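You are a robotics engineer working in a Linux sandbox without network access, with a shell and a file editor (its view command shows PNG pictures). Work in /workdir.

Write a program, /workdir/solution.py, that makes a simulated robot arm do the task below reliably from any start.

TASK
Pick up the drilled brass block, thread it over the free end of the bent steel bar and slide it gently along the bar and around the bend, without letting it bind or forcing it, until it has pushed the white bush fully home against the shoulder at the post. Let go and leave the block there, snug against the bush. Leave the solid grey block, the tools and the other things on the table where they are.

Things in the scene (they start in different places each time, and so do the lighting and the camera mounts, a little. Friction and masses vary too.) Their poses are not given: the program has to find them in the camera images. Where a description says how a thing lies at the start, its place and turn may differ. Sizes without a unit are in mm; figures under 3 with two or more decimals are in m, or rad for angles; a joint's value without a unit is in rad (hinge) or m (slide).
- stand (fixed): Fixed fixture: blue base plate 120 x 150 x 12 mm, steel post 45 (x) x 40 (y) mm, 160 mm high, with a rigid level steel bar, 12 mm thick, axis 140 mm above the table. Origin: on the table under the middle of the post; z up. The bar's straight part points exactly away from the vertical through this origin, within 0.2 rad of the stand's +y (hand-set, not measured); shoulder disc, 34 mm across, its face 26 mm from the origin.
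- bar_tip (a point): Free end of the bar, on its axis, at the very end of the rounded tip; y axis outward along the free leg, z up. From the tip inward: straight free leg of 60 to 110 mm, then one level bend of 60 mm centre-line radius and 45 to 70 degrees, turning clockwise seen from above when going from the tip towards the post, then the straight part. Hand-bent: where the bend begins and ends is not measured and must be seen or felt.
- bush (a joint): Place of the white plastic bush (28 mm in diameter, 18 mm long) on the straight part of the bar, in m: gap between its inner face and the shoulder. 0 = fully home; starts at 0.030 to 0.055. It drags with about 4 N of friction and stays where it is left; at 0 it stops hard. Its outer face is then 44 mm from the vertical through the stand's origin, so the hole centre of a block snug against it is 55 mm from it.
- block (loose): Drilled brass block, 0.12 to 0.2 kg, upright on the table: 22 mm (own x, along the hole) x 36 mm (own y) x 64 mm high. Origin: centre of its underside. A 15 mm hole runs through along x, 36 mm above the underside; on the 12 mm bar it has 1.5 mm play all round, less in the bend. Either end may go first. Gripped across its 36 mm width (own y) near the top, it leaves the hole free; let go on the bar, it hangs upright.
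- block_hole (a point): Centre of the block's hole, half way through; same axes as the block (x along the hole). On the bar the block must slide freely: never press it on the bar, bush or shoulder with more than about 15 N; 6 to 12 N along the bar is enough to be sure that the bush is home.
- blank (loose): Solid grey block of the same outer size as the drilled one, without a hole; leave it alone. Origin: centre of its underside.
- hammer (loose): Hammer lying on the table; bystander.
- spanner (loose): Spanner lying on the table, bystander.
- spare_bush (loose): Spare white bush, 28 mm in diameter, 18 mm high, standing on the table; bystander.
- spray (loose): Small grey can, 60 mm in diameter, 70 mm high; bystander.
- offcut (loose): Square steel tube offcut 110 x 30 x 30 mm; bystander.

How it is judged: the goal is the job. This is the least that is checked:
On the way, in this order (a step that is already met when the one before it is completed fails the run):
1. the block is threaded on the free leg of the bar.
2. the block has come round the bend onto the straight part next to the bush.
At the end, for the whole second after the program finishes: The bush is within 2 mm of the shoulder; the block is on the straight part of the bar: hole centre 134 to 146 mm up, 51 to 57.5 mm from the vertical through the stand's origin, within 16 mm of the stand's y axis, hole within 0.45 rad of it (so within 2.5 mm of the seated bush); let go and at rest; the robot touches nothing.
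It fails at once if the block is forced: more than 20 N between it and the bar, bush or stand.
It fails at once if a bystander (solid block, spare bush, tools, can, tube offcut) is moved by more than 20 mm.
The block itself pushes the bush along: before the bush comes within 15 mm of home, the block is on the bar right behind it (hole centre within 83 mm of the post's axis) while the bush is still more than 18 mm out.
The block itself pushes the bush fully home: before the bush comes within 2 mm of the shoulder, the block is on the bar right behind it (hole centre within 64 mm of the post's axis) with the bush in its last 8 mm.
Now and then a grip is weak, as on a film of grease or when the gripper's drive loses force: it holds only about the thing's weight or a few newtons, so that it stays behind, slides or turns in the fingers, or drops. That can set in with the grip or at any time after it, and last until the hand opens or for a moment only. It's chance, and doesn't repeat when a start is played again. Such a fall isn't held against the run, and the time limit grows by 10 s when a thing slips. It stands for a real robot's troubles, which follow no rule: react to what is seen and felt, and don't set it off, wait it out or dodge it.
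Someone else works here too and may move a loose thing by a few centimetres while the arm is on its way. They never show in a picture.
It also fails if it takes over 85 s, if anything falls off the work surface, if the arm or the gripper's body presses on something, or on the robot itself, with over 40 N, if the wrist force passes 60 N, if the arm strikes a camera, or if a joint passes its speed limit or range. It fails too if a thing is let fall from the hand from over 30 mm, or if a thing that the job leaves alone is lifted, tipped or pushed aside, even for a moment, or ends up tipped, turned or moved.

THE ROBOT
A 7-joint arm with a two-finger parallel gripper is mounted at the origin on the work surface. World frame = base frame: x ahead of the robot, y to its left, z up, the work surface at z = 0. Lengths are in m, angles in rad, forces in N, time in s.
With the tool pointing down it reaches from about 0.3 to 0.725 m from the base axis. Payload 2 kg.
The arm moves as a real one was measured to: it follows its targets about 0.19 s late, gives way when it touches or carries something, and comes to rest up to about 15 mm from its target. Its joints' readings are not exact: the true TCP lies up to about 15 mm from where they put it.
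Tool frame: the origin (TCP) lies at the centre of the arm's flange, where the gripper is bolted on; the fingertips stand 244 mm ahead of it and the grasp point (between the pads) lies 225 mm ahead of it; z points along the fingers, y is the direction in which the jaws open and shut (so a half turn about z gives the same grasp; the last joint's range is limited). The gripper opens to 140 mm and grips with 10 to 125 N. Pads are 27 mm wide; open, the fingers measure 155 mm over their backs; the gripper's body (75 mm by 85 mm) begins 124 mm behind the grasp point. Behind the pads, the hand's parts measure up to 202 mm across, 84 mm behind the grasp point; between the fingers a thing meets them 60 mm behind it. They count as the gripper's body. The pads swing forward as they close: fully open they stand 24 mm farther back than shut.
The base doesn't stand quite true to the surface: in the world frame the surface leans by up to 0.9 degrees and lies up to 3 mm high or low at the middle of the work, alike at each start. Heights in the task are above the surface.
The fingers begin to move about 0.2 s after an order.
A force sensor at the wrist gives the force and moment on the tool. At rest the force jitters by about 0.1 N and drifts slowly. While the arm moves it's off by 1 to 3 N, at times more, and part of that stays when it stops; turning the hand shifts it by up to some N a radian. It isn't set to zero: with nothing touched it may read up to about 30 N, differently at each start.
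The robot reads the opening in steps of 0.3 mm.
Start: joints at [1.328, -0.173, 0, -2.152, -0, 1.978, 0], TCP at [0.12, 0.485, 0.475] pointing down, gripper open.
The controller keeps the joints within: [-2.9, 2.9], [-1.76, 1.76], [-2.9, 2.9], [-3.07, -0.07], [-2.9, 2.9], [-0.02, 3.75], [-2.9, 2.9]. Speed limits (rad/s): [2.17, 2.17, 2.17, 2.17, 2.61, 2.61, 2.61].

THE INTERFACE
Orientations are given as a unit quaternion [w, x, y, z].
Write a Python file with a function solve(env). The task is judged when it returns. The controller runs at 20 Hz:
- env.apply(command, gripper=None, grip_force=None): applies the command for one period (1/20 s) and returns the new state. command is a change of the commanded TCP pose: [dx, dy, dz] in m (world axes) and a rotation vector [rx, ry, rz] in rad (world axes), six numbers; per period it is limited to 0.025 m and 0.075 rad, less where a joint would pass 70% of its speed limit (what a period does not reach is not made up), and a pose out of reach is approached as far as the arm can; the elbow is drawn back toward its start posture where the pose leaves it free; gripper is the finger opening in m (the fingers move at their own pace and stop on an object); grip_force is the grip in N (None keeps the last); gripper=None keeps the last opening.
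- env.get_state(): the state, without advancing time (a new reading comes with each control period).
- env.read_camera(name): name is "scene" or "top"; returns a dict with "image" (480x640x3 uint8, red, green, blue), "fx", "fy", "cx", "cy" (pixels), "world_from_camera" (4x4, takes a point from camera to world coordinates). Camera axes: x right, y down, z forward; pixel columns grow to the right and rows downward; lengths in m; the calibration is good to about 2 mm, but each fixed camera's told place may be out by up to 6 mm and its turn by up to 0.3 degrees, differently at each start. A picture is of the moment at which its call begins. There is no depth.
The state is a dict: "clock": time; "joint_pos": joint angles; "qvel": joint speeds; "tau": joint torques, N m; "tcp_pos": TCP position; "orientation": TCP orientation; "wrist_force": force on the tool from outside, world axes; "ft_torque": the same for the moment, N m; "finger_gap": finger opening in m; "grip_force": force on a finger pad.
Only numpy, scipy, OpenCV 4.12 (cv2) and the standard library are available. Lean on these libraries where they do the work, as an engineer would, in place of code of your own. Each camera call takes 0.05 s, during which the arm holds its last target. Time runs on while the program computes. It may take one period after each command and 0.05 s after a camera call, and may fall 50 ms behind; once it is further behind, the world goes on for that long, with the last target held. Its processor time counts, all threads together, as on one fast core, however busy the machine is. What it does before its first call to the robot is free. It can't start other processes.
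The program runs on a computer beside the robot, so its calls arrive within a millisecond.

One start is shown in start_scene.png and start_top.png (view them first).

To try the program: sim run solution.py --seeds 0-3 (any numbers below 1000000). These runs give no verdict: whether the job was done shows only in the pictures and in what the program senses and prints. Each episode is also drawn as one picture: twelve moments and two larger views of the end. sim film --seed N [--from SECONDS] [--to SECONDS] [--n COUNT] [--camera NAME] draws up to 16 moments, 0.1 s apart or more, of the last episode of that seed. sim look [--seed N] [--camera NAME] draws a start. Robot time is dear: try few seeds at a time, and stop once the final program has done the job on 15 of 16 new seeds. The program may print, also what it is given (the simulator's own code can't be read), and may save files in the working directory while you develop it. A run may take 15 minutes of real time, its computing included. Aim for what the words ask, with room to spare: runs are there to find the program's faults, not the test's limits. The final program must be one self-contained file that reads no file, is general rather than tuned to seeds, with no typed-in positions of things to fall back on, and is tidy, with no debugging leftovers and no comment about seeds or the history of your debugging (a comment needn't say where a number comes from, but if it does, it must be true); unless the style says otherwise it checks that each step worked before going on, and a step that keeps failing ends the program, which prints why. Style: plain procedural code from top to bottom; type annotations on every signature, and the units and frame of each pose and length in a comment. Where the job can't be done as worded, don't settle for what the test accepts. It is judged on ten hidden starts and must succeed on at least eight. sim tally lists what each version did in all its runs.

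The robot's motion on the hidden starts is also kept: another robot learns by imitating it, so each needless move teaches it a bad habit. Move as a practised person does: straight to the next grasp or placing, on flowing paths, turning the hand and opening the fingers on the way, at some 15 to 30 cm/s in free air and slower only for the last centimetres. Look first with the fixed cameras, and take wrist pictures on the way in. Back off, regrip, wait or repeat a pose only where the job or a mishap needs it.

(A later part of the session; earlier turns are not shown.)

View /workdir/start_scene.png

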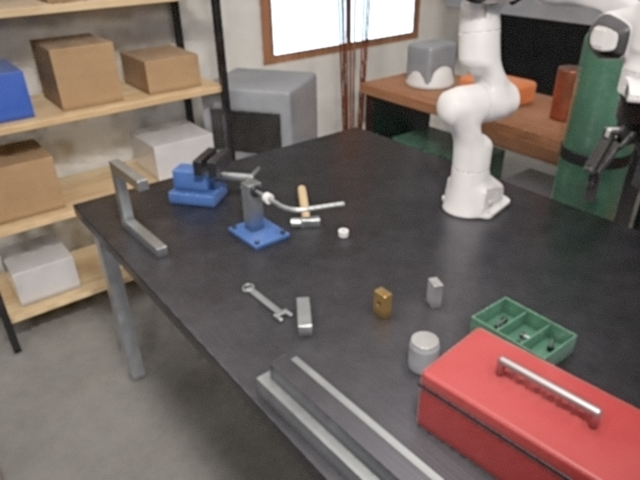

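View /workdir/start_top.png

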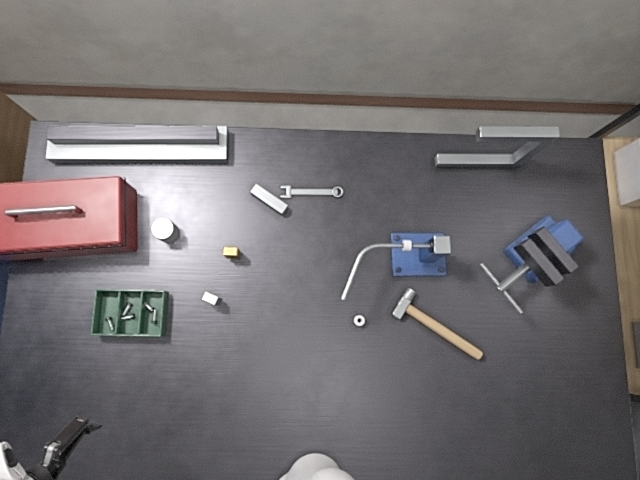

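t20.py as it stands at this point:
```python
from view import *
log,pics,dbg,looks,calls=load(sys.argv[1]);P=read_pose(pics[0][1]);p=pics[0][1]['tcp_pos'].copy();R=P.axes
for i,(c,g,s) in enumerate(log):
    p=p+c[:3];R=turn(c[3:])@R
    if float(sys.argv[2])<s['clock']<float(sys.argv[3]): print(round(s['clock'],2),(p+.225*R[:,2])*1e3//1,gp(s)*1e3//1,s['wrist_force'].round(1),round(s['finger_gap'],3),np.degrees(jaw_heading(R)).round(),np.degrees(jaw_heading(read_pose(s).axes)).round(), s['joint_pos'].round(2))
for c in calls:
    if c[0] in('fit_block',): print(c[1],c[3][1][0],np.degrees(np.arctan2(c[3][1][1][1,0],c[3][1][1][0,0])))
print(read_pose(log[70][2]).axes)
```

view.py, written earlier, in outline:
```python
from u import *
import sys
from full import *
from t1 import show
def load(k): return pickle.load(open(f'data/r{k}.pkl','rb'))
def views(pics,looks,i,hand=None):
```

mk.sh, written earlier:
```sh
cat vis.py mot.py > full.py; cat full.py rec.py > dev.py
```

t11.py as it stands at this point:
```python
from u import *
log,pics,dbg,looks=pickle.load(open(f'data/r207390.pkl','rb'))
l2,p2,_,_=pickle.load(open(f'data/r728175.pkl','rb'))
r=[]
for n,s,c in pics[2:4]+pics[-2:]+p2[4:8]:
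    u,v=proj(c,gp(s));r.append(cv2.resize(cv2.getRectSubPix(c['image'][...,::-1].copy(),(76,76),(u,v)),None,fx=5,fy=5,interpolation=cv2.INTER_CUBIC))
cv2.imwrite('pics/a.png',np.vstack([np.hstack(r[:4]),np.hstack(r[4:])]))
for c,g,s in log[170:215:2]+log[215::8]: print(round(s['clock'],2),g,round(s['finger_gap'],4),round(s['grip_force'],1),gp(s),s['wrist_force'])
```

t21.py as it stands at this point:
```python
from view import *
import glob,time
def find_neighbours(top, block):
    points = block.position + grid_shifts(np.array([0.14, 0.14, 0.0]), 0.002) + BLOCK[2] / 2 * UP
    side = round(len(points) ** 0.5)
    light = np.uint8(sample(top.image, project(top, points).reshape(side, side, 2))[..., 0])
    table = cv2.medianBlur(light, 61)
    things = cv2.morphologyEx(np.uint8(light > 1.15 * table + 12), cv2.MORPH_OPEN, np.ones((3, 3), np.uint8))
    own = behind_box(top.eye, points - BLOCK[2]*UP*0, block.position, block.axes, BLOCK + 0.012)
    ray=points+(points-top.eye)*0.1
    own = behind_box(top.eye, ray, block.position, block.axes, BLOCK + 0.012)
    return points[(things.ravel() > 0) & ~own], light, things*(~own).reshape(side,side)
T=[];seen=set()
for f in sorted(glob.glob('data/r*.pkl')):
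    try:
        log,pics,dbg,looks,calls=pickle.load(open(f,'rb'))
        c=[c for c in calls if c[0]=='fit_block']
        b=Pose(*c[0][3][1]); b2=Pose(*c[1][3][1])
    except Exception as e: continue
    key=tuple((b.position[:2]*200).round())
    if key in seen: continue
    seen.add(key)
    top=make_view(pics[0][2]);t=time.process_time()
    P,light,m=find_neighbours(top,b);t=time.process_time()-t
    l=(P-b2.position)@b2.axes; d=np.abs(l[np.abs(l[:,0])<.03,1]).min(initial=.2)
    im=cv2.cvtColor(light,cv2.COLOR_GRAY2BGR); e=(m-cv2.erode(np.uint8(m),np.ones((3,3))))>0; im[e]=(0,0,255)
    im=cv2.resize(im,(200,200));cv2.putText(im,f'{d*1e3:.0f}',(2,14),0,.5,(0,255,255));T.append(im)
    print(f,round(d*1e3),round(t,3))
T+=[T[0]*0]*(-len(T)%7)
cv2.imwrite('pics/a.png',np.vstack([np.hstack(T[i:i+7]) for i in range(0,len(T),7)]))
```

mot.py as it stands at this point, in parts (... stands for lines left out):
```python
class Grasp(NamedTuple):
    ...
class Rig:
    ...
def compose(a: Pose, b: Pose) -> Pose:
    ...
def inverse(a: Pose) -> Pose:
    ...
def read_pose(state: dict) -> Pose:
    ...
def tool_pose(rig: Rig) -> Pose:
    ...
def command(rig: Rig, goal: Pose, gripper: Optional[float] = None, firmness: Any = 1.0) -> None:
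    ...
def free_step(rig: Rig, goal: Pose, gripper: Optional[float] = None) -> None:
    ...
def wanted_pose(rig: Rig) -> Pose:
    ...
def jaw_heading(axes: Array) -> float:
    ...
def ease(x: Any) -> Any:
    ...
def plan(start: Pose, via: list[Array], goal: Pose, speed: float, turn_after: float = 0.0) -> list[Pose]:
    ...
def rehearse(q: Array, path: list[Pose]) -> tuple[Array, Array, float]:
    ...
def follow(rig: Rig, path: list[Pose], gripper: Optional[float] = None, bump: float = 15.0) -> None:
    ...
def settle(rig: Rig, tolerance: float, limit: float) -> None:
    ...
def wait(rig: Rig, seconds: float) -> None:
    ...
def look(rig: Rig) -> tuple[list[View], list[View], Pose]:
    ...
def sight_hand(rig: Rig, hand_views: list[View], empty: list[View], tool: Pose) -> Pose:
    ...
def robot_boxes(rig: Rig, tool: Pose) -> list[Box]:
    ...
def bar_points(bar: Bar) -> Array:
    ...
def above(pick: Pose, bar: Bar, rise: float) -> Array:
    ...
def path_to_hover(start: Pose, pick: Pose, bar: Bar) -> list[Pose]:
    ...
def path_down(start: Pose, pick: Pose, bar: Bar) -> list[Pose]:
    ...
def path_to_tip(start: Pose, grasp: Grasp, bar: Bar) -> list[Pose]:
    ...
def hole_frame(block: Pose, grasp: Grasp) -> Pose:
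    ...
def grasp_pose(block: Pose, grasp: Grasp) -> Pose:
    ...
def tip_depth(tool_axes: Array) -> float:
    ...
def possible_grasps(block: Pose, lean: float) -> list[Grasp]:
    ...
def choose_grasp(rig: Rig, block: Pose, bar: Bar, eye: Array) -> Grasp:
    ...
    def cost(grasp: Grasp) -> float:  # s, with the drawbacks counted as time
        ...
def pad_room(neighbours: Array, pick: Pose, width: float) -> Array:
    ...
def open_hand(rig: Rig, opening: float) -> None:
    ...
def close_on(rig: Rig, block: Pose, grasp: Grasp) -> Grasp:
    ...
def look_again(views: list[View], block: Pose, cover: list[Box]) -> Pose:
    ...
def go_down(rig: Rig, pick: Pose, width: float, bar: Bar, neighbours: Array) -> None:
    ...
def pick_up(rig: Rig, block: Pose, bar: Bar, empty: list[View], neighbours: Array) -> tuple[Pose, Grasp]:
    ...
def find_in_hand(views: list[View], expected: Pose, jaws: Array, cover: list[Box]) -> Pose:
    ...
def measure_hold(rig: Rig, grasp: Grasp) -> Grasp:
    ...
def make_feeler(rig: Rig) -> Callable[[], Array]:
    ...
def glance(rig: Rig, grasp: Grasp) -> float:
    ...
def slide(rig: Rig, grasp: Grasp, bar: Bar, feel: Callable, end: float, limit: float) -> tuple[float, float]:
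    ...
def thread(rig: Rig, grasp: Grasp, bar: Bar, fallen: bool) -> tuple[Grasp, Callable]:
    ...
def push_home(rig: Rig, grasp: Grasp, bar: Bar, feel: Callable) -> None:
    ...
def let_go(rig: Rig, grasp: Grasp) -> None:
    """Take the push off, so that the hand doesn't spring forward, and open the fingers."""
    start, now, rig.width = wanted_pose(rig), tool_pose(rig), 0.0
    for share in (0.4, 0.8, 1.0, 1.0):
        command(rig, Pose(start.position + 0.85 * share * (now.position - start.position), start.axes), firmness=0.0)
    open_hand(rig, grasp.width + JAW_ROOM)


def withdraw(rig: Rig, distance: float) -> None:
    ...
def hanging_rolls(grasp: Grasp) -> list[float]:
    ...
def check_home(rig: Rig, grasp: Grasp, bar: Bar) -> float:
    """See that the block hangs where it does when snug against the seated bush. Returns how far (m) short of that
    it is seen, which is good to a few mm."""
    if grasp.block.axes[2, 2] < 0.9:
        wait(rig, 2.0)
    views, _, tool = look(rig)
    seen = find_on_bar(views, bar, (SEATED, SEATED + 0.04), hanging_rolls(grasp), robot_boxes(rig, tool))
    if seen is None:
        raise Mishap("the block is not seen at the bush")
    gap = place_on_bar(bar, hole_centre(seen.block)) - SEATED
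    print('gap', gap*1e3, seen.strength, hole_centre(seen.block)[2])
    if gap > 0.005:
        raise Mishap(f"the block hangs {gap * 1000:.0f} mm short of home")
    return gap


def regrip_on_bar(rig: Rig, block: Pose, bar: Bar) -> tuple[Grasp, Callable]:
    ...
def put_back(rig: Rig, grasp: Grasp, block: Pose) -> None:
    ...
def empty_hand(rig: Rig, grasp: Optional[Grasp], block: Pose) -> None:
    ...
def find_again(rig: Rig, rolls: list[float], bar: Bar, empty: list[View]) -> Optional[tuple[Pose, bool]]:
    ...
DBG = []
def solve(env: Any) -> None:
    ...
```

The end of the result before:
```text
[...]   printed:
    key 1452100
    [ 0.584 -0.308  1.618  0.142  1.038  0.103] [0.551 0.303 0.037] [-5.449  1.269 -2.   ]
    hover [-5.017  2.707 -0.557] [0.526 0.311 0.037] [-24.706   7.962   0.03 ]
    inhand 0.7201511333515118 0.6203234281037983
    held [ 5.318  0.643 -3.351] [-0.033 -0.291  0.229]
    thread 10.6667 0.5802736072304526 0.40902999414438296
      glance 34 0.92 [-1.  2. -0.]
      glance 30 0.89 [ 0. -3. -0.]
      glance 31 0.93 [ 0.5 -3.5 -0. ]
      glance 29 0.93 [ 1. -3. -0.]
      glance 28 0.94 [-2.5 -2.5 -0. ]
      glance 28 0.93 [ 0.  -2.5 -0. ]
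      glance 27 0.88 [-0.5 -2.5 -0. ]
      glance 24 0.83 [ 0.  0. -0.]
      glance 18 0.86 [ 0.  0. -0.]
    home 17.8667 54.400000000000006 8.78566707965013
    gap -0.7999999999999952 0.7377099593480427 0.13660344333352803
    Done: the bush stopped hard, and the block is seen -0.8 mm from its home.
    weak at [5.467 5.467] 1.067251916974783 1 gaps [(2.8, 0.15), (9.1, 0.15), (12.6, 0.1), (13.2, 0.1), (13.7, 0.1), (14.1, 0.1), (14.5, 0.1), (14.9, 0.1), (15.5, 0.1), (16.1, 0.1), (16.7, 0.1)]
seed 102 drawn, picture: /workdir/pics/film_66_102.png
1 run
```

```bash
cd /workdir && python3 t20.py 1452100 2.7 6.3 | cut -c1-100; python3 tidy.py; awk 'length>120{print FILENAME": "FNR}' solution.py
```

```text
2.72 [560. 306. 125.] [554. 305. 124.] [ 14.9 -11.3  -4.8] 0.062 95.0 94.0 [ 0.87  0.61 -0.24 -1.44 
2.77 [560. 306. 125.] [556. 305. 120.] [ 15.1 -11.9  -4.3] 0.062 95.0 94.0 [ 0.87  0.63 -0.24 -1.43 
2.92 [559. 305. 126.] [558. 306. 117.] [ 13.9 -11.2  -2.5] 0.062 95.0 94.0 [ 0.87  0.64 -0.24 -1.42 
2.97 [556. 305. 126.] [559. 306. 118.] [ 14.  -11.2  -1.8] 0.062 95.0 94.0 [ 0.87  0.64 -0.24 -1.42 
3.02 [553. 306. 124.] [559. 306. 119.] [ 14.  -11.1  -1.3] 0.062 94.0 94.0 [ 0.87  0.64 -0.24 -1.41 
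3.07 [549. 306. 122.] [559. 307. 120.] [ 14.5 -11.   -1. ] 0.062 94.0 94.0 [ 0.87  0.64 -0.24 -1.41 
3.12 [545. 307. 119.] [559. 308. 120.] [ 14.6 -11.5  -1.4] 0.055 94.0 94.0 [ 0.87  0.64 -0.24 -1.41 
3.17 [541. 307. 117.] [558. 308. 119.] [ 15.3 -11.5  -1.1] 0.054 94.0 94.0 [ 0.87  0.64 -0.24 -1.41 
3.22 [537. 308. 115.] [557. 309. 118.] [ 14.9 -11.1  -1.3] 0.054 94.0 94.0 [ 0.87  0.64 -0.24 -1.41 
3.27 [534. 308. 113.] [554. 310. 117.] [ 15.1 -10.2  -2.1] 0.054 94.0 94.0 [ 0.87  0.64 -0.23 -1.42 
3.32 [532. 308. 113.] [551. 310. 115.] [ 15.4 -11.3  -2.1] 0.054 94.0 94.0 [ 0.87  0.64 -0.23 -1.43 
3.37 [532. 308. 112.] [547. 310. 113.] [ 14.9 -10.6  -1.9] 0.054 94.0 94.0 [ 0.87  0.64 -0.23 -1.43 
3.42 [531. 308. 112.] [543. 310. 111.] [ 13.8 -10.4  -2. ] 0.054 94.0 94.0 [ 0.88  0.63 -0.22 -1.44 
3.47 [530. 307. 112.] [540. 310. 109.] [14.  -9.8 -2.7] 0.054 93.0 94.0 [ 0.88  0.63 -0.22 -1.45 -0.
3.52 [530. 307. 112.] [537. 310. 108.] [14.4 -9.9 -2.8] 0.054 93.0 94.0 [ 0.88  0.63 -0.22 -1.46 -0.
3.57 [530. 307. 112.] [535. 310. 108.] [ 14.3 -10.8  -2.6] 0.054 93.0 94.0 [ 0.88  0.62 -0.22 -1.47 
3.62 [530. 308. 111.] [534. 309. 108.] [ 14.7 -11.3  -1.8] 0.054 93.0 93.0 [ 0.88  0.62 -0.22 -1.47 
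3.67 [530. 308. 111.] [533. 309. 108.] [ 14.5 -10.9  -1.7] 0.054 93.0 93.0 [ 0.88  0.61 -0.22 -1.48 
3.72 [530. 308. 110.] [533. 309. 109.] [ 14.5 -10.9  -1.7] 0.054 93.0 93.0 [ 0.88  0.61 -0.22 -1.48 
3.77 [530. 308. 107.] [533. 309. 109.] [ 14.5 -10.8  -1.3] 0.054 93.0 93.0 [ 0.88  0.61 -0.22 -1.49 
3.82 [531. 308. 104.] [533. 309. 109.] [ 14.7 -10.9  -1.9] 0.054 93.0 93.0 [ 0.88  0.6  -0.22 -1.5  
3.87 [531. 308. 101.] [533. 309. 108.] [ 14.8 -11.2  -1.8] 0.054 93.0 93.0 [ 0.88  0.6  -0.22 -1.5  
3.92 [531. 308.  97.] [533. 309. 107.] [ 15.  -11.3  -1.2] 0.054 93.0 93.0 [ 0.88  0.6  -0.22 -1.51 
3.97 [531. 308.  94.] [533. 309. 105.] [ 15.7 -10.9  -1.8] 0.054 93.0 93.0 [ 0.88  0.6  -0.22 -1.51 
4.02 [531. 308.  90.] [533. 309. 103.] [ 14.8 -11.8  -2.2] 0.054 93.0 93.0 [ 0.88  0.6  -0.22 -1.52 
4.07 [531. 309.  86.] [533. 309. 100.] [ 14.4 -11.7  -1.2] 0.054 93.0 93.0 [ 0.88  0.6  -0.21 -1.53 
4.12 [531. 309.  82.] [532. 309.  97.] [ 14.8 -11.8  -2.5] 0.054 93.0 93.0 [ 0.88  0.6  -0.21 -1.53 
4.17 [532. 309.  78.] [531. 309.  94.] [ 14.7 -11.4  -2. ] 0.054 93.0 93.0 [ 0.88  0.6  -0.21 -1.54 
4.22 [532. 309.  74.] [530. 308.  91.] [ 14.2 -10.3  -1.5] 0.054 93.0 93.0 [ 0.88  0.6  -0.21 -1.55 
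4.27 [533. 309.  70.] [530. 308.  88.] [14.5 -9.8 -1.9] 0.054 93.0 93.0 [ 0.88  0.6  -0.21 -1.55 -0.
4.32 [533. 309.  66.] [529. 308.  85.] [ 14.3 -10.1  -1.6] 0.054 93.0 93.0 [ 0.88  0.6  -0.21 -1.56 
4.37 [534. 310.  62.] [529. 308.  81.] [ 16.  -10.9  -2.3] 0.054 93.0 93.0 [ 0.88  0.61 -0.21 -1.56 
4.42 [535. 310.  58.] [529. 308.  77.] [ 15.4 -11.7  -1.1] 0.054 93.0 93.0 [ 0.88  0.61 -0.21 -1.56 
4.47 [535. 310.  55.] [530. 308.  74.] [ 15.  -11.3  -1.8] 0.054 93.0 93.0 [ 0.88  0.62 -0.21 -1.56 
4.52 [536. 310.  53.] [530. 308.  70.] [ 15.5 -11.2  -2.4] 0.054 93.0 93.0 [ 0.87  0.62 -0.21 -1.56 
4.57 [536. 310.  52.] [531. 308.  66.] [13.7 -9.7 -1.9] 0.054 93.0 93.0 [ 0.87  0.63 -0.2  -1.56 -0.
4.62 [536. 311.  51.] [531. 308.  62.] [ 14.  -10.6  -2.7] 0.054 93.0 93.0 [ 0.87  0.63 -0.2  -1.56 
4.67 [537. 311.  51.] [531. 307.  59.] [ 14.5 -11.1  -3.2] 0.054 93.0 93.0 [ 0.87  0.64 -0.2  -1.56 
4.72 [537. 311.  51.] [531. 307.  56.] [ 15.3 -11.7  -3.5] 0.054 93.0 93.0 [ 0.87  0.64 -0.2  -1.56 
4.77 [538. 311.  51.] [531. 307.  54.] [ 14.9 -11.1  -3.3] 0.054 93.0 93.0 [ 0.87  0.65 -0.2  -1.56 
4.82 [538. 312.  51.] [531. 307.  53.] [ 15.2 -10.7  -3.3] 0.054 93.0 93.0 [ 0.87  0.65 -0.2  -1.56 
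4.87 [538. 312.  51.] [531. 307.  52.] [ 14.7 -10.8  -2.4] 0.054 93.0 93.0 [ 0.87  0.65 -0.2  -1.56 
4.92 [539. 313.  52.] [531. 307.  52.] [ 14.8 -11.2  -2.1] 0.054 93.0 93.0 [ 0.87  0.65 -0.2  -1.56 
4.97 [539. 313.  52.] [531. 307.  52.] [ 15.  -10.8  -1.9] 0.054 93.0 93.0 [ 0.87  0.65 -0.2  -1.56 
5.02 [540. 314.  52.] [532. 308.  53.] [ 14.6 -11.2  -2.1] 0.054 93.0 93.0 [ 0.86  0.65 -0.2  -1.56 
5.07 [540. 314.  52.] [532. 308.  53.] [ 14.2 -11.   -2.4] 0.054 93.0 93.0 [ 0.86  0.65 -0.2  -1.56 
5.12 [540. 314.  52.] [533. 309.  53.] [ 14.1 -10.5  -2.3] 0.054 93.0 93.0 [ 0.86  0.65 -0.2  -1.56 
5.17 [540. 314.  52.] [533. 309.  54.] [ 14.8 -10.8  -1.8] 0.054 93.0 93.0 [ 0.86  0.65 -0.2  -1.56 
5.22 [540. 314.  52.] [534. 310.  54.] [ 15.  -11.3  -1.9] 0.054 93.0 93.0 [ 0.86  0.65 -0.2  -1.56 
5.27 [540. 314.  52.] [534. 310.  54.] [ 14.9 -10.8  -2.5] 0.054 93.0 93.0 [ 0.86  0.65 -0.2  -1.56 
5.32 [540. 314.  52.] [534. 310.  55.] [ 14.9 -10.7  -2.5] 0.054 93.0 93.0 [ 0.86  0.65 -0.2  -1.56 
5.37 [540. 314.  52.] [534. 310.  55.] [ 14.8 -10.9  -2.4] 0.048 93.0 93.0 [ 0.86  0.65 -0.19 -1.56 
5.42 [540. 314.  52.] [534. 310.  55.] [ 14.7 -10.7  -1.8] 0.042 93.0 93.0 [ 0.86  0.65 -0.19 -1.56 
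5.47 [540. 314.  52.] [534. 310.  55.] [ 14.5 -10.3  -0.5] 0.036 93.0 93.0 [ 0.86  0.65 -0.19 -1.56 
5.52 [540. 314.  52.] [535. 311.  55.] [ 15.  -10.5  -3.4] 0.034 93.0 93.0 [ 0.86  0.65 -0.19 -1.55 
5.57 [540. 314.  52.] [535. 311.  55.] [ 14.3 -10.6  -1.2] 0.034 93.0 93.0 [ 0.86  0.65 -0.19 -1.55 
5.62 [540. 313.  52.] [535. 311.  55.] [ 14.1 -11.2  -1.4] 0.034 93.0 93.0 [ 0.86  0.65 -0.19 -1.55 
5.67 [540. 313.  53.] [535. 311.  55.] [ 14.1 -11.   -0.9] 0.034 93.0 93.0 [ 0.86  0.65 -0.19 -1.55 
5.72 [540. 313.  55.] [535. 311.  55.] [ 14.2 -11.2  -0.8] 0.034 93.0 93.0 [ 0.86  0.65 -0.19 -1.55 
5.77 [540. 313.  57.] [535. 311.  55.] [ 14.2 -11.2  -1.5] 0.034 93.0 93.0 [ 0.86  0.65 -0.19 -1.55 
5.82 [540. 313.  61.] [535. 311.  55.] [ 14.2 -11.1  -2.6] 0.034 93.0 93.0 [ 0.86  0.65 -0.19 -1.55 
5.87 [539. 313.  66.] [535. 311.  55.] [ 14.2 -10.9  -3.7] 0.034 93.0 93.0 [ 0.86  0.65 -0.19 -1.55 
5.92 [539. 313.  72.] [536. 311.  55.] [ 14.6 -11.4  -4.1] 0.034 93.0 93.0 [ 0.86  0.65 -0.19 -1.55 
5.97 [539. 312.  79.] [536. 312.  56.] [ 14.4 -11.5  -4.5] 0.034 93.0 93.0 [ 0.86  0.65 -0.19 -1.55 
6.02 [539. 312.  88.] [537. 312.  57.] [ 13.8 -10.8  -4.9] 0.034 93.0 93.0 [ 0.86  0.65 -0.19 -1.55 
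6.07 [538. 312.  98.] [538. 313.  60.] [ 15.  -10.3  -6.2] 0.034 93.0 93.0 [ 0.86  0.65 -0.19 -1.54 
6.12 [538. 311. 108.] [539. 313.  64.] [ 14.8 -11.6  -6. ] 0.034 93.0 93.0 [ 0.86  0.65 -0.19 -1.53 
6.17 [537. 311. 118.] [539. 313.  70.] [ 13.3 -11.8  -4.6] 0.034 93.0 93.0 [ 0.86  0.64 -0.19 -1.52 
6.22 [537. 311. 129.] [539. 313.  78.] [ 13.6 -10.4  -4.7] 0.034 93.0 93.0 [ 0.86  0.64 -0.19 -1.51 
6.27 [536. 310. 138.] [540. 313.  87.] [ 13.7 -10.6  -5.3] 0.034 93.0 93.0 [ 0.86  0.63 -0.19 -1.51 
0 [0.551 0.303 0.037] 93.94030493071097
1 [0.526 0.311 0.037] 93.29552900500026
2 [ 0.429 -0.051  0.134] 153.14008838483022
3 [ 0.581 -0.254  0.133] -85.96712350168008
[[-0.053  0.998  0.023]
 [ 0.887  0.058 -0.459]
 [-0.459 -0.004 -0.888]]
```

```bash
cd /workdir && sim run solution.py --seeds 104-109 | grep -v drawn
```

```text
seed 104: ran (18.24 s, 0.24 s of it while the program computed)
  peaks (forces smoothed over 0.04 s; joint_speed as a share of its limit): {'wrist_N': 9.13, 'joint_speed': 0.41}
  printed:
    Done: the bush stopped hard, and the block is seen +0.4 mm from its home.
seed 105: ran (18.82 s, 0.32 s of it while the program computed)
  peaks (forces smoothed over 0.04 s; joint_speed as a share of its limit): {'wrist_N': 8.67, 'joint_speed': 0.54}; upsets: ['block was moved 29 mm at 2.3 s']
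  printed:
    Done: the bush stopped hard, and the block is seen +0.6 mm from its home.
seed 106: ran (19.47 s, 0.27 s of it while the program computed)
  peaks (forces smoothed over 0.04 s; joint_speed as a share of its limit): {'wrist_N': 8.47, 'joint_speed': 0.41}
  printed:
    Done: the bush stopped hard, and the block is seen +1.4 mm from its home.
seed 107: ran (18.36 s, 0.26 s of it while the program computed)
  peaks (forces smoothed over 0.04 s; joint_speed as a share of its limit): {'wrist_N': 8.17, 'joint_speed': 0.36}
  printed:
    Done: the bush stopped hard, and the block is seen +0.6 mm from its home.
seed 108: ran (18.42 s, 0.32 s of it while the program computed)
  peaks (forces smoothed over 0.04 s; joint_speed as a share of its limit): {'wrist_N': 8.98, 'joint_speed': 0.53}; upsets: ['block was moved 27 mm at 1.5 s']
  printed:
    Done: the bush stopped hard, and the block is seen +0.4 mm from its home.
seed 109: ran (18.07 s, 0.27 s of it while the program computed)
  peaks (forces smoothed over 0.04 s; joint_speed as a share of its limit): {'wrist_N': 8.74, 'joint_speed': 0.39}
  printed:
    Done: the bush stopped hard, and the block is seen +1.0 mm from its home.
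6 run
```

```bash
cd /workdir && sim run solution.py --seeds 110-114 | grep -v drawn
```

```text
seed 110: ran (19.19 s, 0.29 s of it while the program computed)
  peaks (forces smoothed over 0.04 s; joint_speed as a share of its limit): {'wrist_N': 8.33, 'joint_speed': 0.52}
  printed:
    Done: the bush stopped hard, and the block is seen -0.4 mm from its home.
seed 111: ran (20.47 s, 0.23 s of it while the program computed)
  peaks (forces smoothed over 0.04 s; joint_speed as a share of its limit): {'wrist_N': 8.94, 'joint_speed': 0.4}
  printed:
    Done: the bush stopped hard, and the block is seen -0.2 mm from its home.
seed 112: ran (19.46 s, 0.26 s of it while the program computed)
  peaks (forces smoothed over 0.04 s; joint_speed as a share of its limit): {'wrist_N': 8.55, 'joint_speed': 0.52}
  printed:
    Done: the bush stopped hard, and the block is seen +0.6 mm from its home.
seed 113: ran (18.92 s, 0.27 s of it while the program computed)
  peaks (forces smoothed over 0.04 s; joint_speed as a share of its limit): {'wrist_N': 9.19, 'joint_speed': 0.5}
  printed:
    Done: the bush stopped hard, and the block is seen -0.6 mm from its home.
seed 114: ran (18.15 s, 0.25 s of it while the program computed)
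  peaks (forces smoothed over 0.04 s; joint_speed as a share of its limit): {'wrist_N': 8.95, 'joint_speed': 0.39}
  printed:
    Done: the bush stopped hard, and the block is seen +0.6 mm from its home.
5 run
```

```bash
cd /workdir && sim run solution.py --seeds 115-119 | grep -v drawn; ls -t pics | head -17; sim tally | tail -5
```

```text
seed 115: ran (17.72 s, 0.27 s of it while the program computed)
  peaks (forces smoothed over 0.04 s; joint_speed as a share of its limit): {'wrist_N': 8.27, 'joint_speed': 0.51}
  printed:
    Done: the bush stopped hard, and the block is seen +1.4 mm from its home.
seed 116: ran (17.54 s, 0.24 s of it while the program computed)
  peaks (forces smoothed over 0.04 s; joint_speed as a share of its limit): {'wrist_N': 9.06, 'joint_speed': 0.51}
  printed:
    Done: the bush stopped hard, and the block is seen -0.2 mm from its home.
seed 117: ran (19.17 s, 0.33 s of it while the program computed)
  peaks (forces smoothed over 0.04 s; joint_speed as a share of its limit): {'wrist_N': 8.64, 'joint_speed': 0.51}; upsets: ['block was moved 29 mm at 2.0 s']
  printed:
    Done: the bush stopped hard, and the block is seen +0.2 mm from its home.
seed 118: ran (18.49 s, 0.29 s of it while the program computed)
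  peaks (forces smoothed over 0.04 s; joint_speed as a share of its limit): {'wrist_N': 8.6, 'joint_speed': 0.54}; upsets: ['block was moved 15 mm at 2.0 s']
  printed:
    Done: the bush stopped hard, and the block is seen +0.8 mm from its home.
seed 119: ran (20.37 s, 0.27 s of it while the program computed)
  peaks (forces smoothed over 0.04 s; joint_speed as a share of its limit): {'wrist_N': 8.73, 'joint_speed': 0.52}; upsets: ['block was moved 27 mm at 2.7 s']
  printed:
    Done: the bush stopped hard, and the block is seen +2.6 mm from its home.
5 run
film_82_119.png
film_82_118.png
film_82_117.png
film_82_116.png
film_82_115.png
film_77_114.png
film_77_113.png
film_77_112.png
film_77_111.png
film_77_110.png
film_72_109.png
film_72_108.png
film_72_107.png
film_72_106.png
film_72_105.png
film_72_104.png
film_66_102.png
version 11, dev2.py: 4 runs, on seeds 20,24-26; peak wrist force 9 N, highest fall 79 mm, largest shift of a thing to be left alone 2 mm
version 12, solution.py: 4 runs, on seeds 100-103; peak wrist force 14 N, highest fall 17 mm, largest shift of a thing to be left alone 3 mm
version 13, dev.py: 1 runs, on seeds 102; peak wrist force 14 N, highest fall 0 mm, largest shift of a thing to be left alone 2 mm
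version 14, dev.py: 1 runs, on seeds 102; peak wrist force 9 N, highest fall 0 mm, largest shift of a thing to be left alone 0 mm
version 15, solution.py as it stands: 16 runs, on seeds 104-119; peak wrist force 9 N, highest fall 0 mm, largest shift of a thing to be left alone 0 mm
```

```bash
cd /workdir && cat > t22.py <<'EOF'
import cv2,glob,numpy as np
T=[]
for s in range(104,120):
    im=cv2.imread(glob.glob(f'pics/film_*_{s}.png')[0]);top=im[675:,:600];sc=im[675:,600:]
    def blue(v,x0,x1,y0,y1):
        b,g,r=cv2.split(v.astype(int));m=np.uint8((b-r>28)&(b-g>12));m[:, :x0]=0;m[:,x1:]=0;m[:y0]=0;m[y1:]=0
        n,l,st,c=cv2.connectedComponentsWithStats(cv2.dilate(m,np.ones((5,5))));i=[k for k in range(1,n) if st[k,4]>250]
        return c[i]
    c=blue(sc,150,400,120,300);c=c[np.argmax(c[:,0]+c[:,1])]
    a=cv2.getRectSubPix(sc,(90,90),(c[0]+5,c[1]-22))
    c=blue(top,330,480,120,350);c=c[np.argmin(c[:,0])] if len(c) else (410,235)
    b=cv2.getRectSubPix(top,(90,90),(c[0]-5,c[1]))
    t=cv2.resize(np.hstack([b,a]),None,fx=2.2,fy=2.2,interpolation=cv2.INTER_CUBIC);cv2.putText(t,str(s),(3,15),0,.55,(0,255,255),2);T.append(t)
cv2.imwrite('pics/a.png',np.vstack([np.hstack(T[i:i+4]) for i in range(0,16,4)]))
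EOF
python3 t22.py
```

View /workdir/pics/a.png

View /workdir/pics/film_82_119.png

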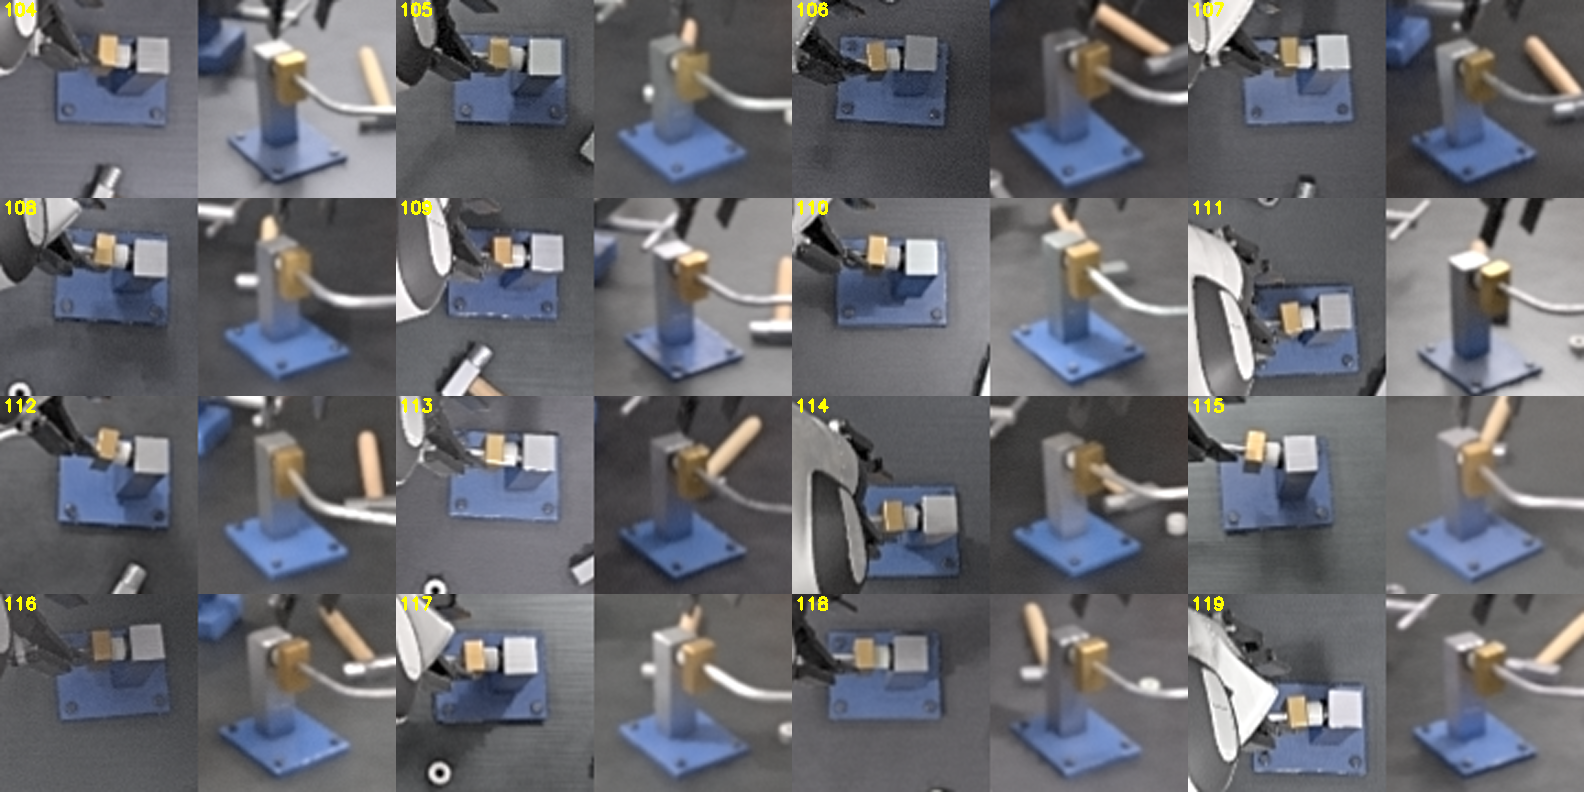

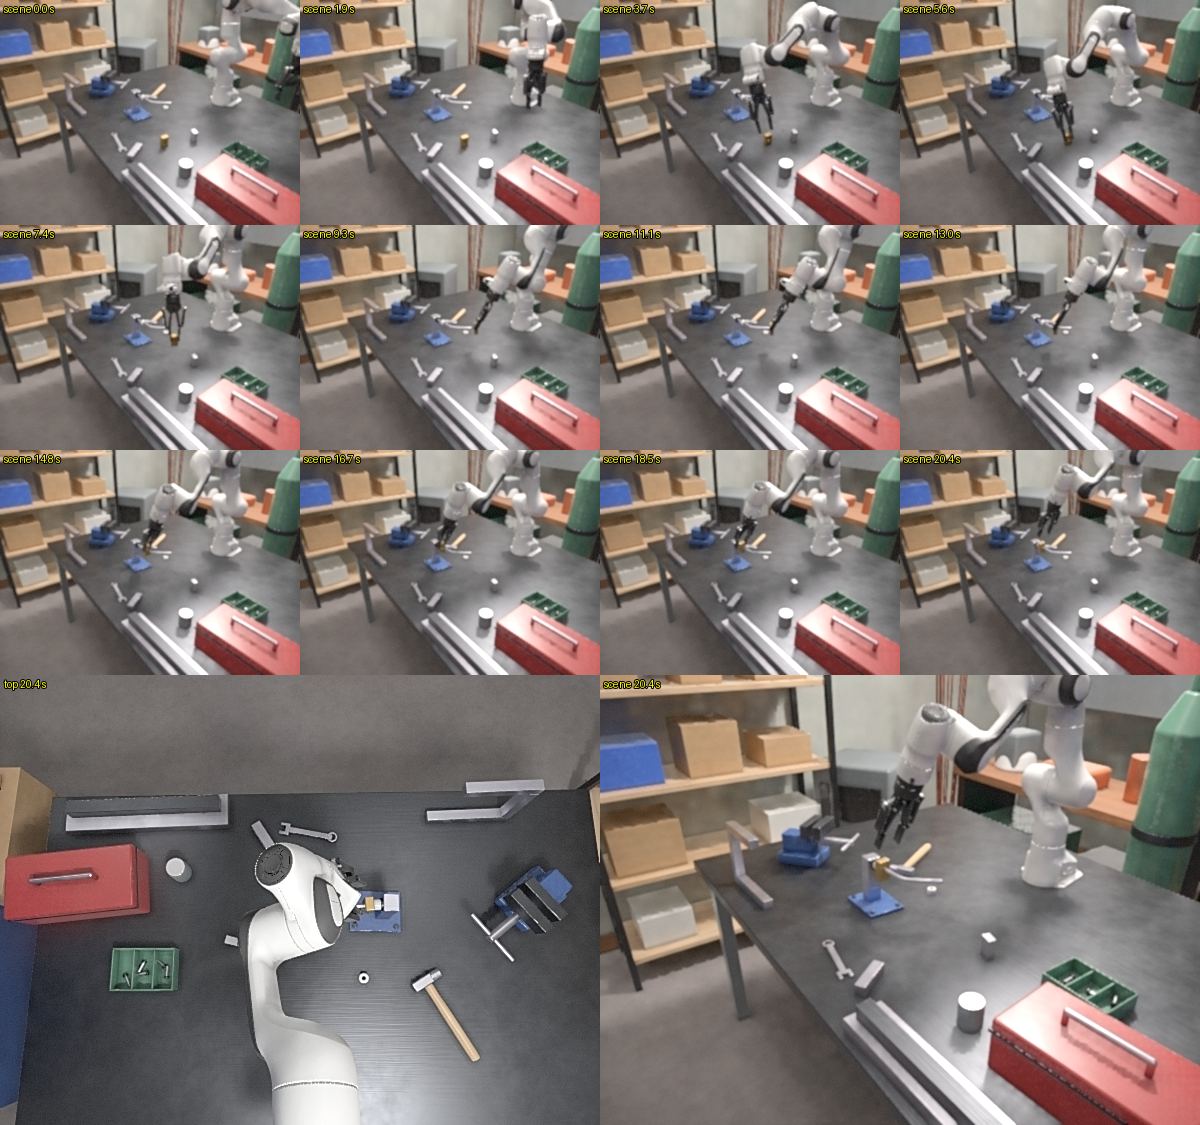

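```bash
cd /workdir && cp pics/film_82_119.png keep119.png; sim run dev.py --seeds 119; cat t19.py
```

```text
seed 119: ran (20.35 s, 0.25 s of it while the program computed)
  peaks (forces smoothed over 0.04 s; joint_speed as a share of its limit): {'wrist_N': 8.98, 'joint_speed': 0.52}; upsets: ['block was moved 27 mm at 2.7 s']
  printed:
    key 647790
    [ 0.587 -0.186  1.641  0.131  0.79   0.086] [0.659 0.2   0.031] [-3.835  9.475 -2.   ]
    hover [-2.424 15.971 -1.469] [0.633 0.195 0.031] [-26.021  -5.153  -0.005]
    inhand 0.7550267526658915 0.6205099670510542
    held [-2.909 -8.374  0.072] [ 0.025  1.735 -0.171]
    thread 11.3 -0.15439621771179413 0.1470725362325389
      glance 32 0.86 [ 0.   3.5 -0. ]
      glance 31 0.8 [-1.   3.5 -0. ]
      glance 30 0.85 [-1.5 -2.  -0. ]
      glance 29 0.88 [-2.5 -2.  -0. ]
      glance 28 0.89 [ 0.  -2.5 -0. ]
      glance 28 0.83 [ 0. -2. -0.]
      glance 26 0.69 [ 0.  0. -0.]
    home 17.65 53.6 8.773593095276162
    gap 1.0000000000000009 0.8382916450500488 0.1381333406025823
    Done: the bush stopped hard, and the block is seen +1.0 mm from its home.
    weak at None  0 gaps [(3.4, 0.15), (9.6, 0.15), (13.0, 0.1), (13.5, 0.1), (14.0, 0.1), (14.4, 0.1), (14.8, 0.1), (15.2, 0.1), (15.8, 0.1)]
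seed 119 drawn, picture: /workdir/pics/film_83_119.png
1 run
from view import *
T=[]
for k in sys.argv[1:]:
    log,pics,dbg,looks,calls=load(k)
    pics=[p for i in range(len(pics)-1) if pics[i+1][0]=='scene' for p in pics[i:i+2]]
    E,C0=views(pics,looks,0)[:2];bar,sh=find_bar(*E)
    marks=np.array([bar_line(bar,s)[0]+d*level(bar.heading+np.pi/2) for s,d0 in ((.026,.017),(.044,.016),(.066,.02)) for d in (-d0,d0)]+[[bar.x,bar.y,.16]])
    T.append(show(C0[0],E[0],marks,bar_line(bar,.04)[0],48,38,8))
    for name,i,a,r in calls:
        if name=='fit_block' and looks[i][2]==0 and r[1][0][2]>.1:
            V,C,s,tool=views(pics,looks,i);b=Pose(*r[1]);cover=[Box(*x) for x in a[-1]]
            im=show(C[0],V[0],np.vstack([marks,block_edges(V[0],b,cover)[0]]),bar_line(bar,.04)[0],48,38,8);cv2.putText(im,f'{k} {s["clock"]:.1f} {(place_on_bar(bar,hole_centre(b))-SEATED)*1e3:.1f}',(2,12),0,.5,(0,255,255));T.append(im)
T+=[T[0]*0]*(-len(T)%4)
cv2.imwrite('pics/a.png',np.vstack([np.hstack(T[i:i+4]) for i in range(0,len(T),4)]))
```

```bash
cd /workdir && python3 - <<'EOF'
import cv2,numpy as np,pickle
np.set_printoptions(precision=3,suppress=True)
ims=[cv2.imread(f)[675:,:600][215:243,352:408] for f in('keep119.png','pics/film_83_119.png')]
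cv2.imwrite('pics/b.png',np.vstack([cv2.resize(i,None,fx=14,fy=14,interpolation=cv2.INTER_CUBIC) for i in ims]))
for i in ims:
    i=i.astype(float);y=(np.minimum(i[...,2],i[...,1])-i[...,0])[10:17].mean(0);print(y[8:28].round());w=np.clip(y-15,0,None);print((w*np.arange(56)).sum()/w.sum())
    print(i[11:16,20:36].mean((0,2)).round())
log,pics,dbg,looks,calls=pickle.load(open('data/r647790.pkl','rb'))
print(np.array(dbg)[-45::2,:6]*[1,1e3,1e3,1,1,1])
EOF
python3 t19.py 647790
```

View /workdir/pics/b.png

```text
[-21. -18. -11.  -1.   9.  24.  37.  46.  52.  54.  54.  50.  43.  32.
  21.  11.   4.   2.   1.   0.]
17.329367225527307
[174. 148. 186. 218. 229. 227. 228. 230. 235.  95.  93. 112. 208. 233.
 224. 222.]
[-24. -23. -17.  -7.   3.  17.  31.  42.  50.  54.  54.  52.  47.  38.
  26.  15.   7.   2.   0.  -0.]
17.804383561643835
[173. 174. 150. 215. 218. 226. 226. 228. 235.  94.  90. 111. 208. 232.
 223. 221.]
[[15.4   76.51  94.2    4.457 -0.428  0.652]
 [15.5   73.449 91.4    5.107 -0.205  0.452]
 [15.6   70.666 88.     4.504 -0.236  0.328]
 [15.7   67.509 84.8    4.518 -0.507  0.008]
 [15.8   64.409 81.8    4.8   -0.746  0.344]
 [15.95  60.093 77.4    4.447 -0.786  0.637]
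 [16.05  56.799 75.     4.247 -0.599  0.519]
 [16.15  53.648 72.2    4.544 -0.184 -0.031]
 [16.25  50.915 69.2    4.201  0.023  0.945]
 [16.35  48.605 66.2    4.226 -0.06   0.787]
 [16.45  46.694 63.6    4.017 -0.242  0.738]
 [16.55  45.066 61.4    4.242 -0.255  0.576]
 [16.65  43.466 59.6    4.191 -0.161 -0.063]
 [16.75  41.866 58.2    4.155 -0.131 -0.019]
 [16.85  40.266 56.8    4.268 -0.424  0.482]
 [16.95  38.666 55.2    4.251 -0.502  0.151]
 [17.05  37.066 53.8    4.35  -0.444  0.107]
 [17.15  35.466 53.8    5.954 -0.804  0.988]
 [17.25  33.866 53.6    6.464 -1.097  1.222]
 [17.35  32.266 53.6    7.089 -0.977  1.174]
 [17.45  31.083 53.6    7.827 -1.35   1.304]
 [17.55  30.404 53.6    8.453 -1.365  1.561]
 [17.65  30.119 53.6    8.774 -1.642  1.489]]
```

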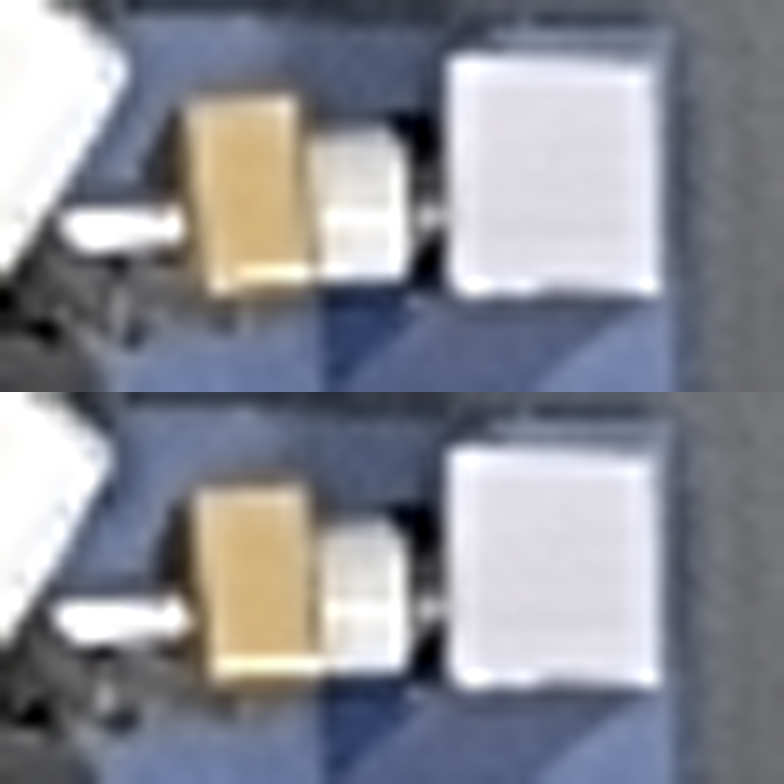

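```bash
cd /workdir && cat > t23.py <<'EOF'
from view import *
import glob,os
for f in sorted(glob.glob('data/r*.pkl'),key=os.path.getmtime)[-16:]:
    log,pics,dbg,looks,calls=pickle.load(open(f,'rb'))
    if not dbg: continue
    t=dbg[-1][0];i=np.argmin([abs(l[2]['clock']-t) for l in log]);S=[l[2] for l in log[i:i+16]]
    A=read_pose(S[0]).axes;a=unit(A[:,2]*[1,1,0])
    print(f,'push',round(dbg[-1][3],1),'lead',round((dbg[-1][2]-dbg[-1][1])*1e3))
    print('  x',np.array([(read_pose(s).position-read_pose(S[0]).position)@a*1e3 for s in S]).round(1))
    print('  f',np.array([dbg[-1][3]-(s['wrist_force']-S[0]['wrist_force'])@a for s in S]).round(1))
    print('  g',np.array([s['finger_gap']*1e3 for s in S]).round())
EOF
python3 -c "
import numpy as np;np.set_printoptions(linewidth=200);exec(open('t23.py').read())"
```

```text
data/r317713.pkl push 8.6 lead 26
  x [ 0.   0.  -0.  -0.3 -0.7 -0.7 -0.7 -0.7 -0.7 -0.7 -0.7 -0.7 -0.6 -0.5 -0.4 -0.4]
  f [ 8.6  8.6  8.5  4.5  0.7  0.4  0.7 -0.2 -0.2 -0.6  0.  -0.1  0.   0.1 -0.3  0.1]
  g [35. 35. 35. 35. 35. 35. 35. 35. 35. 45. 57. 62. 62. 62. 62. 62.]
data/r1092021.pkl push 8.8 lead 24
  x [ 0.   0.  -0.1 -0.5 -0.7 -0.8 -0.8 -0.8 -0.8 -0.5  0.1  0.5  0.7  1.   1.2  1.3]
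  f [ 8.8  8.8  7.4  3.3  1.5  0.6  0.6  0.8  1.   0.1  0.3  0.1  0.1 -0.1  0.2 -0. ]
  g [35. 35. 35. 35. 35. 35. 35. 35. 35. 45. 58. 62. 62. 62. 62. 62.]
data/r902439.pkl push 8.3 lead 18
  x [ 0.   0.  -0.  -0.2 -0.4 -0.4 -0.4 -0.4 -0.4  0.   0.7  1.2  1.5  1.7  1.7  1.7]
  f [ 8.3  8.2  7.9  6.4  3.6  2.8  2.9  2.8  2.8  0.2  0.1  0.1 -0.   0.  -0.1  0.4]
  g [35. 35. 35. 35. 35. 35. 35. 35. 35. 45. 57. 62. 62. 62. 62. 62.]
data/r1828549.pkl push 8.5 lead 28
  x [ 0.   0.  -0.1 -0.4 -0.6 -0.7 -0.7 -0.7 -0.7 -0.2  0.2  0.5  0.7  0.7  0.7  0.7]
  f [ 8.5  8.3  7.8  4.5  1.9  1.   0.5  1.3  0.8 -0.   0.2 -0.   0.5 -0.1  0.1  0.4]
  g [35. 35. 35. 35. 35. 35. 35. 35. 35. 45. 57. 62. 62. 62. 62. 62.]
data/r778724.pkl push 8.6 lead 25
  x [ 0.   0.   0.  -0.2 -0.4 -0.5 -0.5 -0.5 -0.5 -0.3  0.2  0.7  1.1  1.5  1.8  1.6]
  f [ 8.6  8.9  8.7  5.   2.2  1.1  1.4  1.5  1.2 -0.1 -0.5 -0.1  0.2 -0.5 -0.6 -0.7]
  g [34. 34. 34. 34. 34. 34. 34. 34. 34. 45. 57. 62. 62. 62. 62. 62.]
data/r802009.pkl push 8.7 lead 24
  x [ 0.   0.  -0.  -0.3 -0.7 -0.7 -0.7 -0.7 -0.7 -0.5  0.1  0.8  1.3  1.8  2.1  2. ]
  f [ 8.7  8.9  8.8  4.9  1.1  0.6  0.5  0.5  0.5  0.  -0.4 -1.  -0.6 -0.4 -0.3 -0.6]
  g [63. 63. 63. 63. 63. 63. 63. 63. 63. 73. 85. 90. 90. 90. 90. 90.]
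data/r593001.pkl push 8.5 lead 30
  x [ 0.   0.  -0.  -0.5 -0.8 -1.  -1.2 -1.4 -1.5 -1.6 -1.6 -1.5 -1.5 -1.3 -1.1 -0.8]
  f [ 8.5  8.5  8.3  3.1  1.1  0.  -0.1 -0.1 -0.2 -0.2 -0.3 -0.1 -0.   0.1 -0.2 -0.2]
  g [34. 34. 34. 34. 34. 34. 34. 34. 34. 44. 56. 62. 62. 62. 62. 62.]
data/r900821.pkl push 8.5 lead 26
  x [ 0.   0.  -0.2 -0.5 -0.7 -0.9 -0.9 -1.  -1.  -0.6  0.1  0.6  0.9  1.2  1.6  2. ]
  f [ 8.5  8.7  7.1  3.8  1.7  0.7  0.4 -0.1  0.5 -0.3 -0.2 -0.6 -0.2 -0.3 -0.6 -0.2]
  g [35. 35. 35. 35. 35. 35. 35. 35. 35. 45. 57. 62. 62. 62. 62. 62.]
data/r601313.pkl push 8.5 lead 24
  x [ 0.   0.   0.  -0.3 -0.5 -0.6 -0.6 -0.6 -0.6 -0.5 -0.4 -0.2 -0.1  0.1  0.3  0.4]
  f [ 8.5  8.9  8.9  5.   1.6  1.   1.   0.9  1.1  0.3  0.2 -0.2 -0.2  0.1 -0.4 -0.3]
  g [62. 62. 62. 62. 62. 62. 62. 62. 62. 72. 85. 90. 90. 90. 90. 90.]
data/r1897811.pkl push 8.7 lead 28
  x [ 0.   0.  -0.1 -0.5 -0.8 -1.  -1.2 -1.3 -1.3 -0.9 -0.4 -0.1  0.1  0.2  0.5  0.8]
  f [ 8.7  8.8  7.5  3.8  1.8  1.2  1.1  1.7  1.6  0.6  0.2  0.2  0.1  0.6  0.4 -0.2]
  g [35. 35. 35. 35. 35. 35. 35. 35. 35. 45. 57. 62. 62. 62. 62. 62.]
data/r269605.pkl push 8.6 lead 22
  x [ 0.   0.  -0.1 -0.4 -0.6 -0.8 -0.9 -1.1 -1.2 -1.1 -0.8 -0.6 -0.4 -0.1  0.1  0.2]
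  f [8.6 8.6 7.4 3.5 1.3 0.6 0.5 0.6 0.8 0.3 0.5 0.3 0.7 0.2 0.1 0.4]
  g [62. 62. 62. 62. 62. 62. 62. 62. 62. 72. 85. 90. 90. 90. 90. 90.]
data/r119018.pkl push 8.6 lead 28
  x [ 0.   0.  -0.1 -0.4 -0.7 -0.8 -0.9 -0.9 -1.  -0.6 -0.2  0.   0.2  0.3  0.6  0.8]
  f [ 8.6  8.7  7.4  4.2  1.4  0.5 -0.1  0.4  0.4 -0.2  0.1 -0.3 -0.   0.  -0.4 -0.7]
  g [34. 34. 34. 34. 34. 34. 34. 34. 34. 45. 57. 62. 62. 62. 62. 62.]
data/r1555666.pkl push 8.7 lead 22
  x [ 0.   0.  -0.  -0.3 -0.5 -0.5 -0.5 -0.5 -0.5 -0.5 -0.5 -0.5 -0.5 -0.4 -0.4 -0.4]
  f [ 8.7  8.8  8.4  4.4  2.1  1.3  1.3  1.2  1.3 -0.4 -0.  -0.2  0.1 -0.1  0.1 -0.2]
  g [35. 35. 35. 35. 35. 35. 35. 35. 35. 45. 57. 62. 62. 62. 62. 62.]
data/r790673.pkl push 8.7 lead 25
  x [ 0.   0.   0.  -0.2 -0.4 -0.5 -0.5 -0.5 -0.5 -0.1  0.5  0.8  0.9  1.   1.1  1.1]
  f [ 8.7  9.   8.8  5.8  3.5  3.1  3.   3.1  3.2 -0.1 -0.3 -0.4 -0.1 -0.1 -0.6 -0.1]
  g [61. 61. 61. 61. 61. 61. 61. 61. 61. 71. 83. 90. 90. 90. 90. 90.]
data/r1452100.pkl push 8.8 lead 23
  x [ 0.   0.  -0.  -0.3 -0.4 -0.5 -0.5 -0.5 -0.5 -0.4 -0.3 -0.3 -0.2 -0.2 -0.1  0.1]
  f [ 8.8  8.7  8.7  5.   2.6  1.7  1.5  1.6  1.5 -0.5 -0.2 -0.  -0.4 -0.2 -0.5 -0.5]
  g [34. 34. 34. 34. 34. 34. 34. 34. 34. 45. 57. 62. 62. 62. 62. 62.]
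data/r647790.pkl push 8.8 lead 23
  x [ 0.   0.  -0.1 -0.5 -0.7 -0.8 -1.  -1.1 -1.2 -1.2 -1.4 -1.6 -1.8 -1.8 -1.6 -1.4]
  f [ 8.8  8.9  7.1  3.   0.2 -0.2 -0.3 -0.3 -0.4 -0.3 -0.2 -0.2  0.2  0.   0.  -1. ]
  g [35. 35. 35. 35. 35. 35. 35. 35. 35. 45. 57. 62. 62. 62. 62. 62.]
```

```bash
cd /workdir && python3 - <<'EOF'
s=open('mot.py').read()
for a,b in [
('"""Take the push off, so that the hand doesn\'t spring forward, and open the fingers."""','"""Ease the push, so that the hand doesn\'t spring forward but the block stays snug, and open the fingers."""'),
("start.position + 0.85 * share *","start.position + 0.6 * share *"),
("""start.axes), firmness=0.0)
    open_hand(rig, grasp.width + JAW_ROOM)
""","""start.axes), firmness=0.0)
    open_hand(rig, grasp.width + JAW_ROOM)
    rig.target = Pose(read_pose(rig.state).position, start.axes)
"""),
("    if gap > 0.005:","    if gap > 0.0035:"),
("which is good to a few mm.","which is good to about 2 mm."),
]:
    assert s.count(a)==1,a
    s=s.replace(a,b)
open('mot.py','w').write(s)
EOF
sh mk.sh; python3 tidy.py; sim run dev.py --seeds 119 | grep -v glance; python3 -c "
import numpy as np;np.set_printoptions(linewidth=200);exec(open('t23.py').read().replace('[-16:]','[-1:]').replace('i+16','i+24'))"
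```

```text
seed 119: ran (20.48 s, 0.28 s of it while the program computed)
  peaks (forces smoothed over 0.04 s; joint_speed as a share of its limit): {'wrist_N': 8.93, 'joint_speed': 0.52}; upsets: ['block was moved 27 mm at 2.7 s']
  printed:
    key 647790
    [ 0.587 -0.186  1.641  0.131  0.79   0.086] [0.659 0.2   0.031] [-3.835  9.475 -2.   ]
    hover [-2.427 15.882 -1.587] [0.633 0.195 0.031] [-25.98   -5.379  -0.005]
    inhand 0.7501248694274385 0.623555649205258
    held [-2.325 -8.267  0.589] [0.006 1.542 0.127]
    thread 11.3333 -0.3543962177117721 -0.009519039439508522
    home 17.7833 51.2 8.57892905225946
    gap 0.6000000000000033 0.8325144847234089 0.1382129144756503
    Done: the bush stopped hard, and the block is seen +0.6 mm from its home.
    weak at None  0 gaps [(3.4, 0.15), (9.6, 0.15), (13.0, 0.1), (13.5, 0.1), (14.0, 0.1), (14.4, 0.1), (14.8, 0.1), (15.2, 0.1), (15.8, 0.1)]
seed 119 drawn, picture: /workdir/pics/film_84_119.png
1 run
data/r647790.pkl push 8.6 lead 25
  x [  0.    0.   -0.1  -0.3  -0.5  -0.5  -0.5  -0.5  -0.5   0.    1.2   2.4   3.2   3.    2.    0.6  -1.   -2.8  -4.6  -6.4  -8.4 -10.8 -13.8 -17.5]
  f [ 8.6  8.6  7.5  4.3  2.5  1.6  1.6  1.5  1.5  0.2 -0.4 -0.3 -1.6 -1.3 -1.1 -0.4 -1.  -0.4 -0.1  0.1 -0.3  0.1 -1.5 -0.4]
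  g [35. 35. 35. 35. 35. 35. 35. 35. 35. 45. 57. 62. 62. 62. 62. 62. 62. 62. 62. 62. 62. 62. 62. 62.]
```

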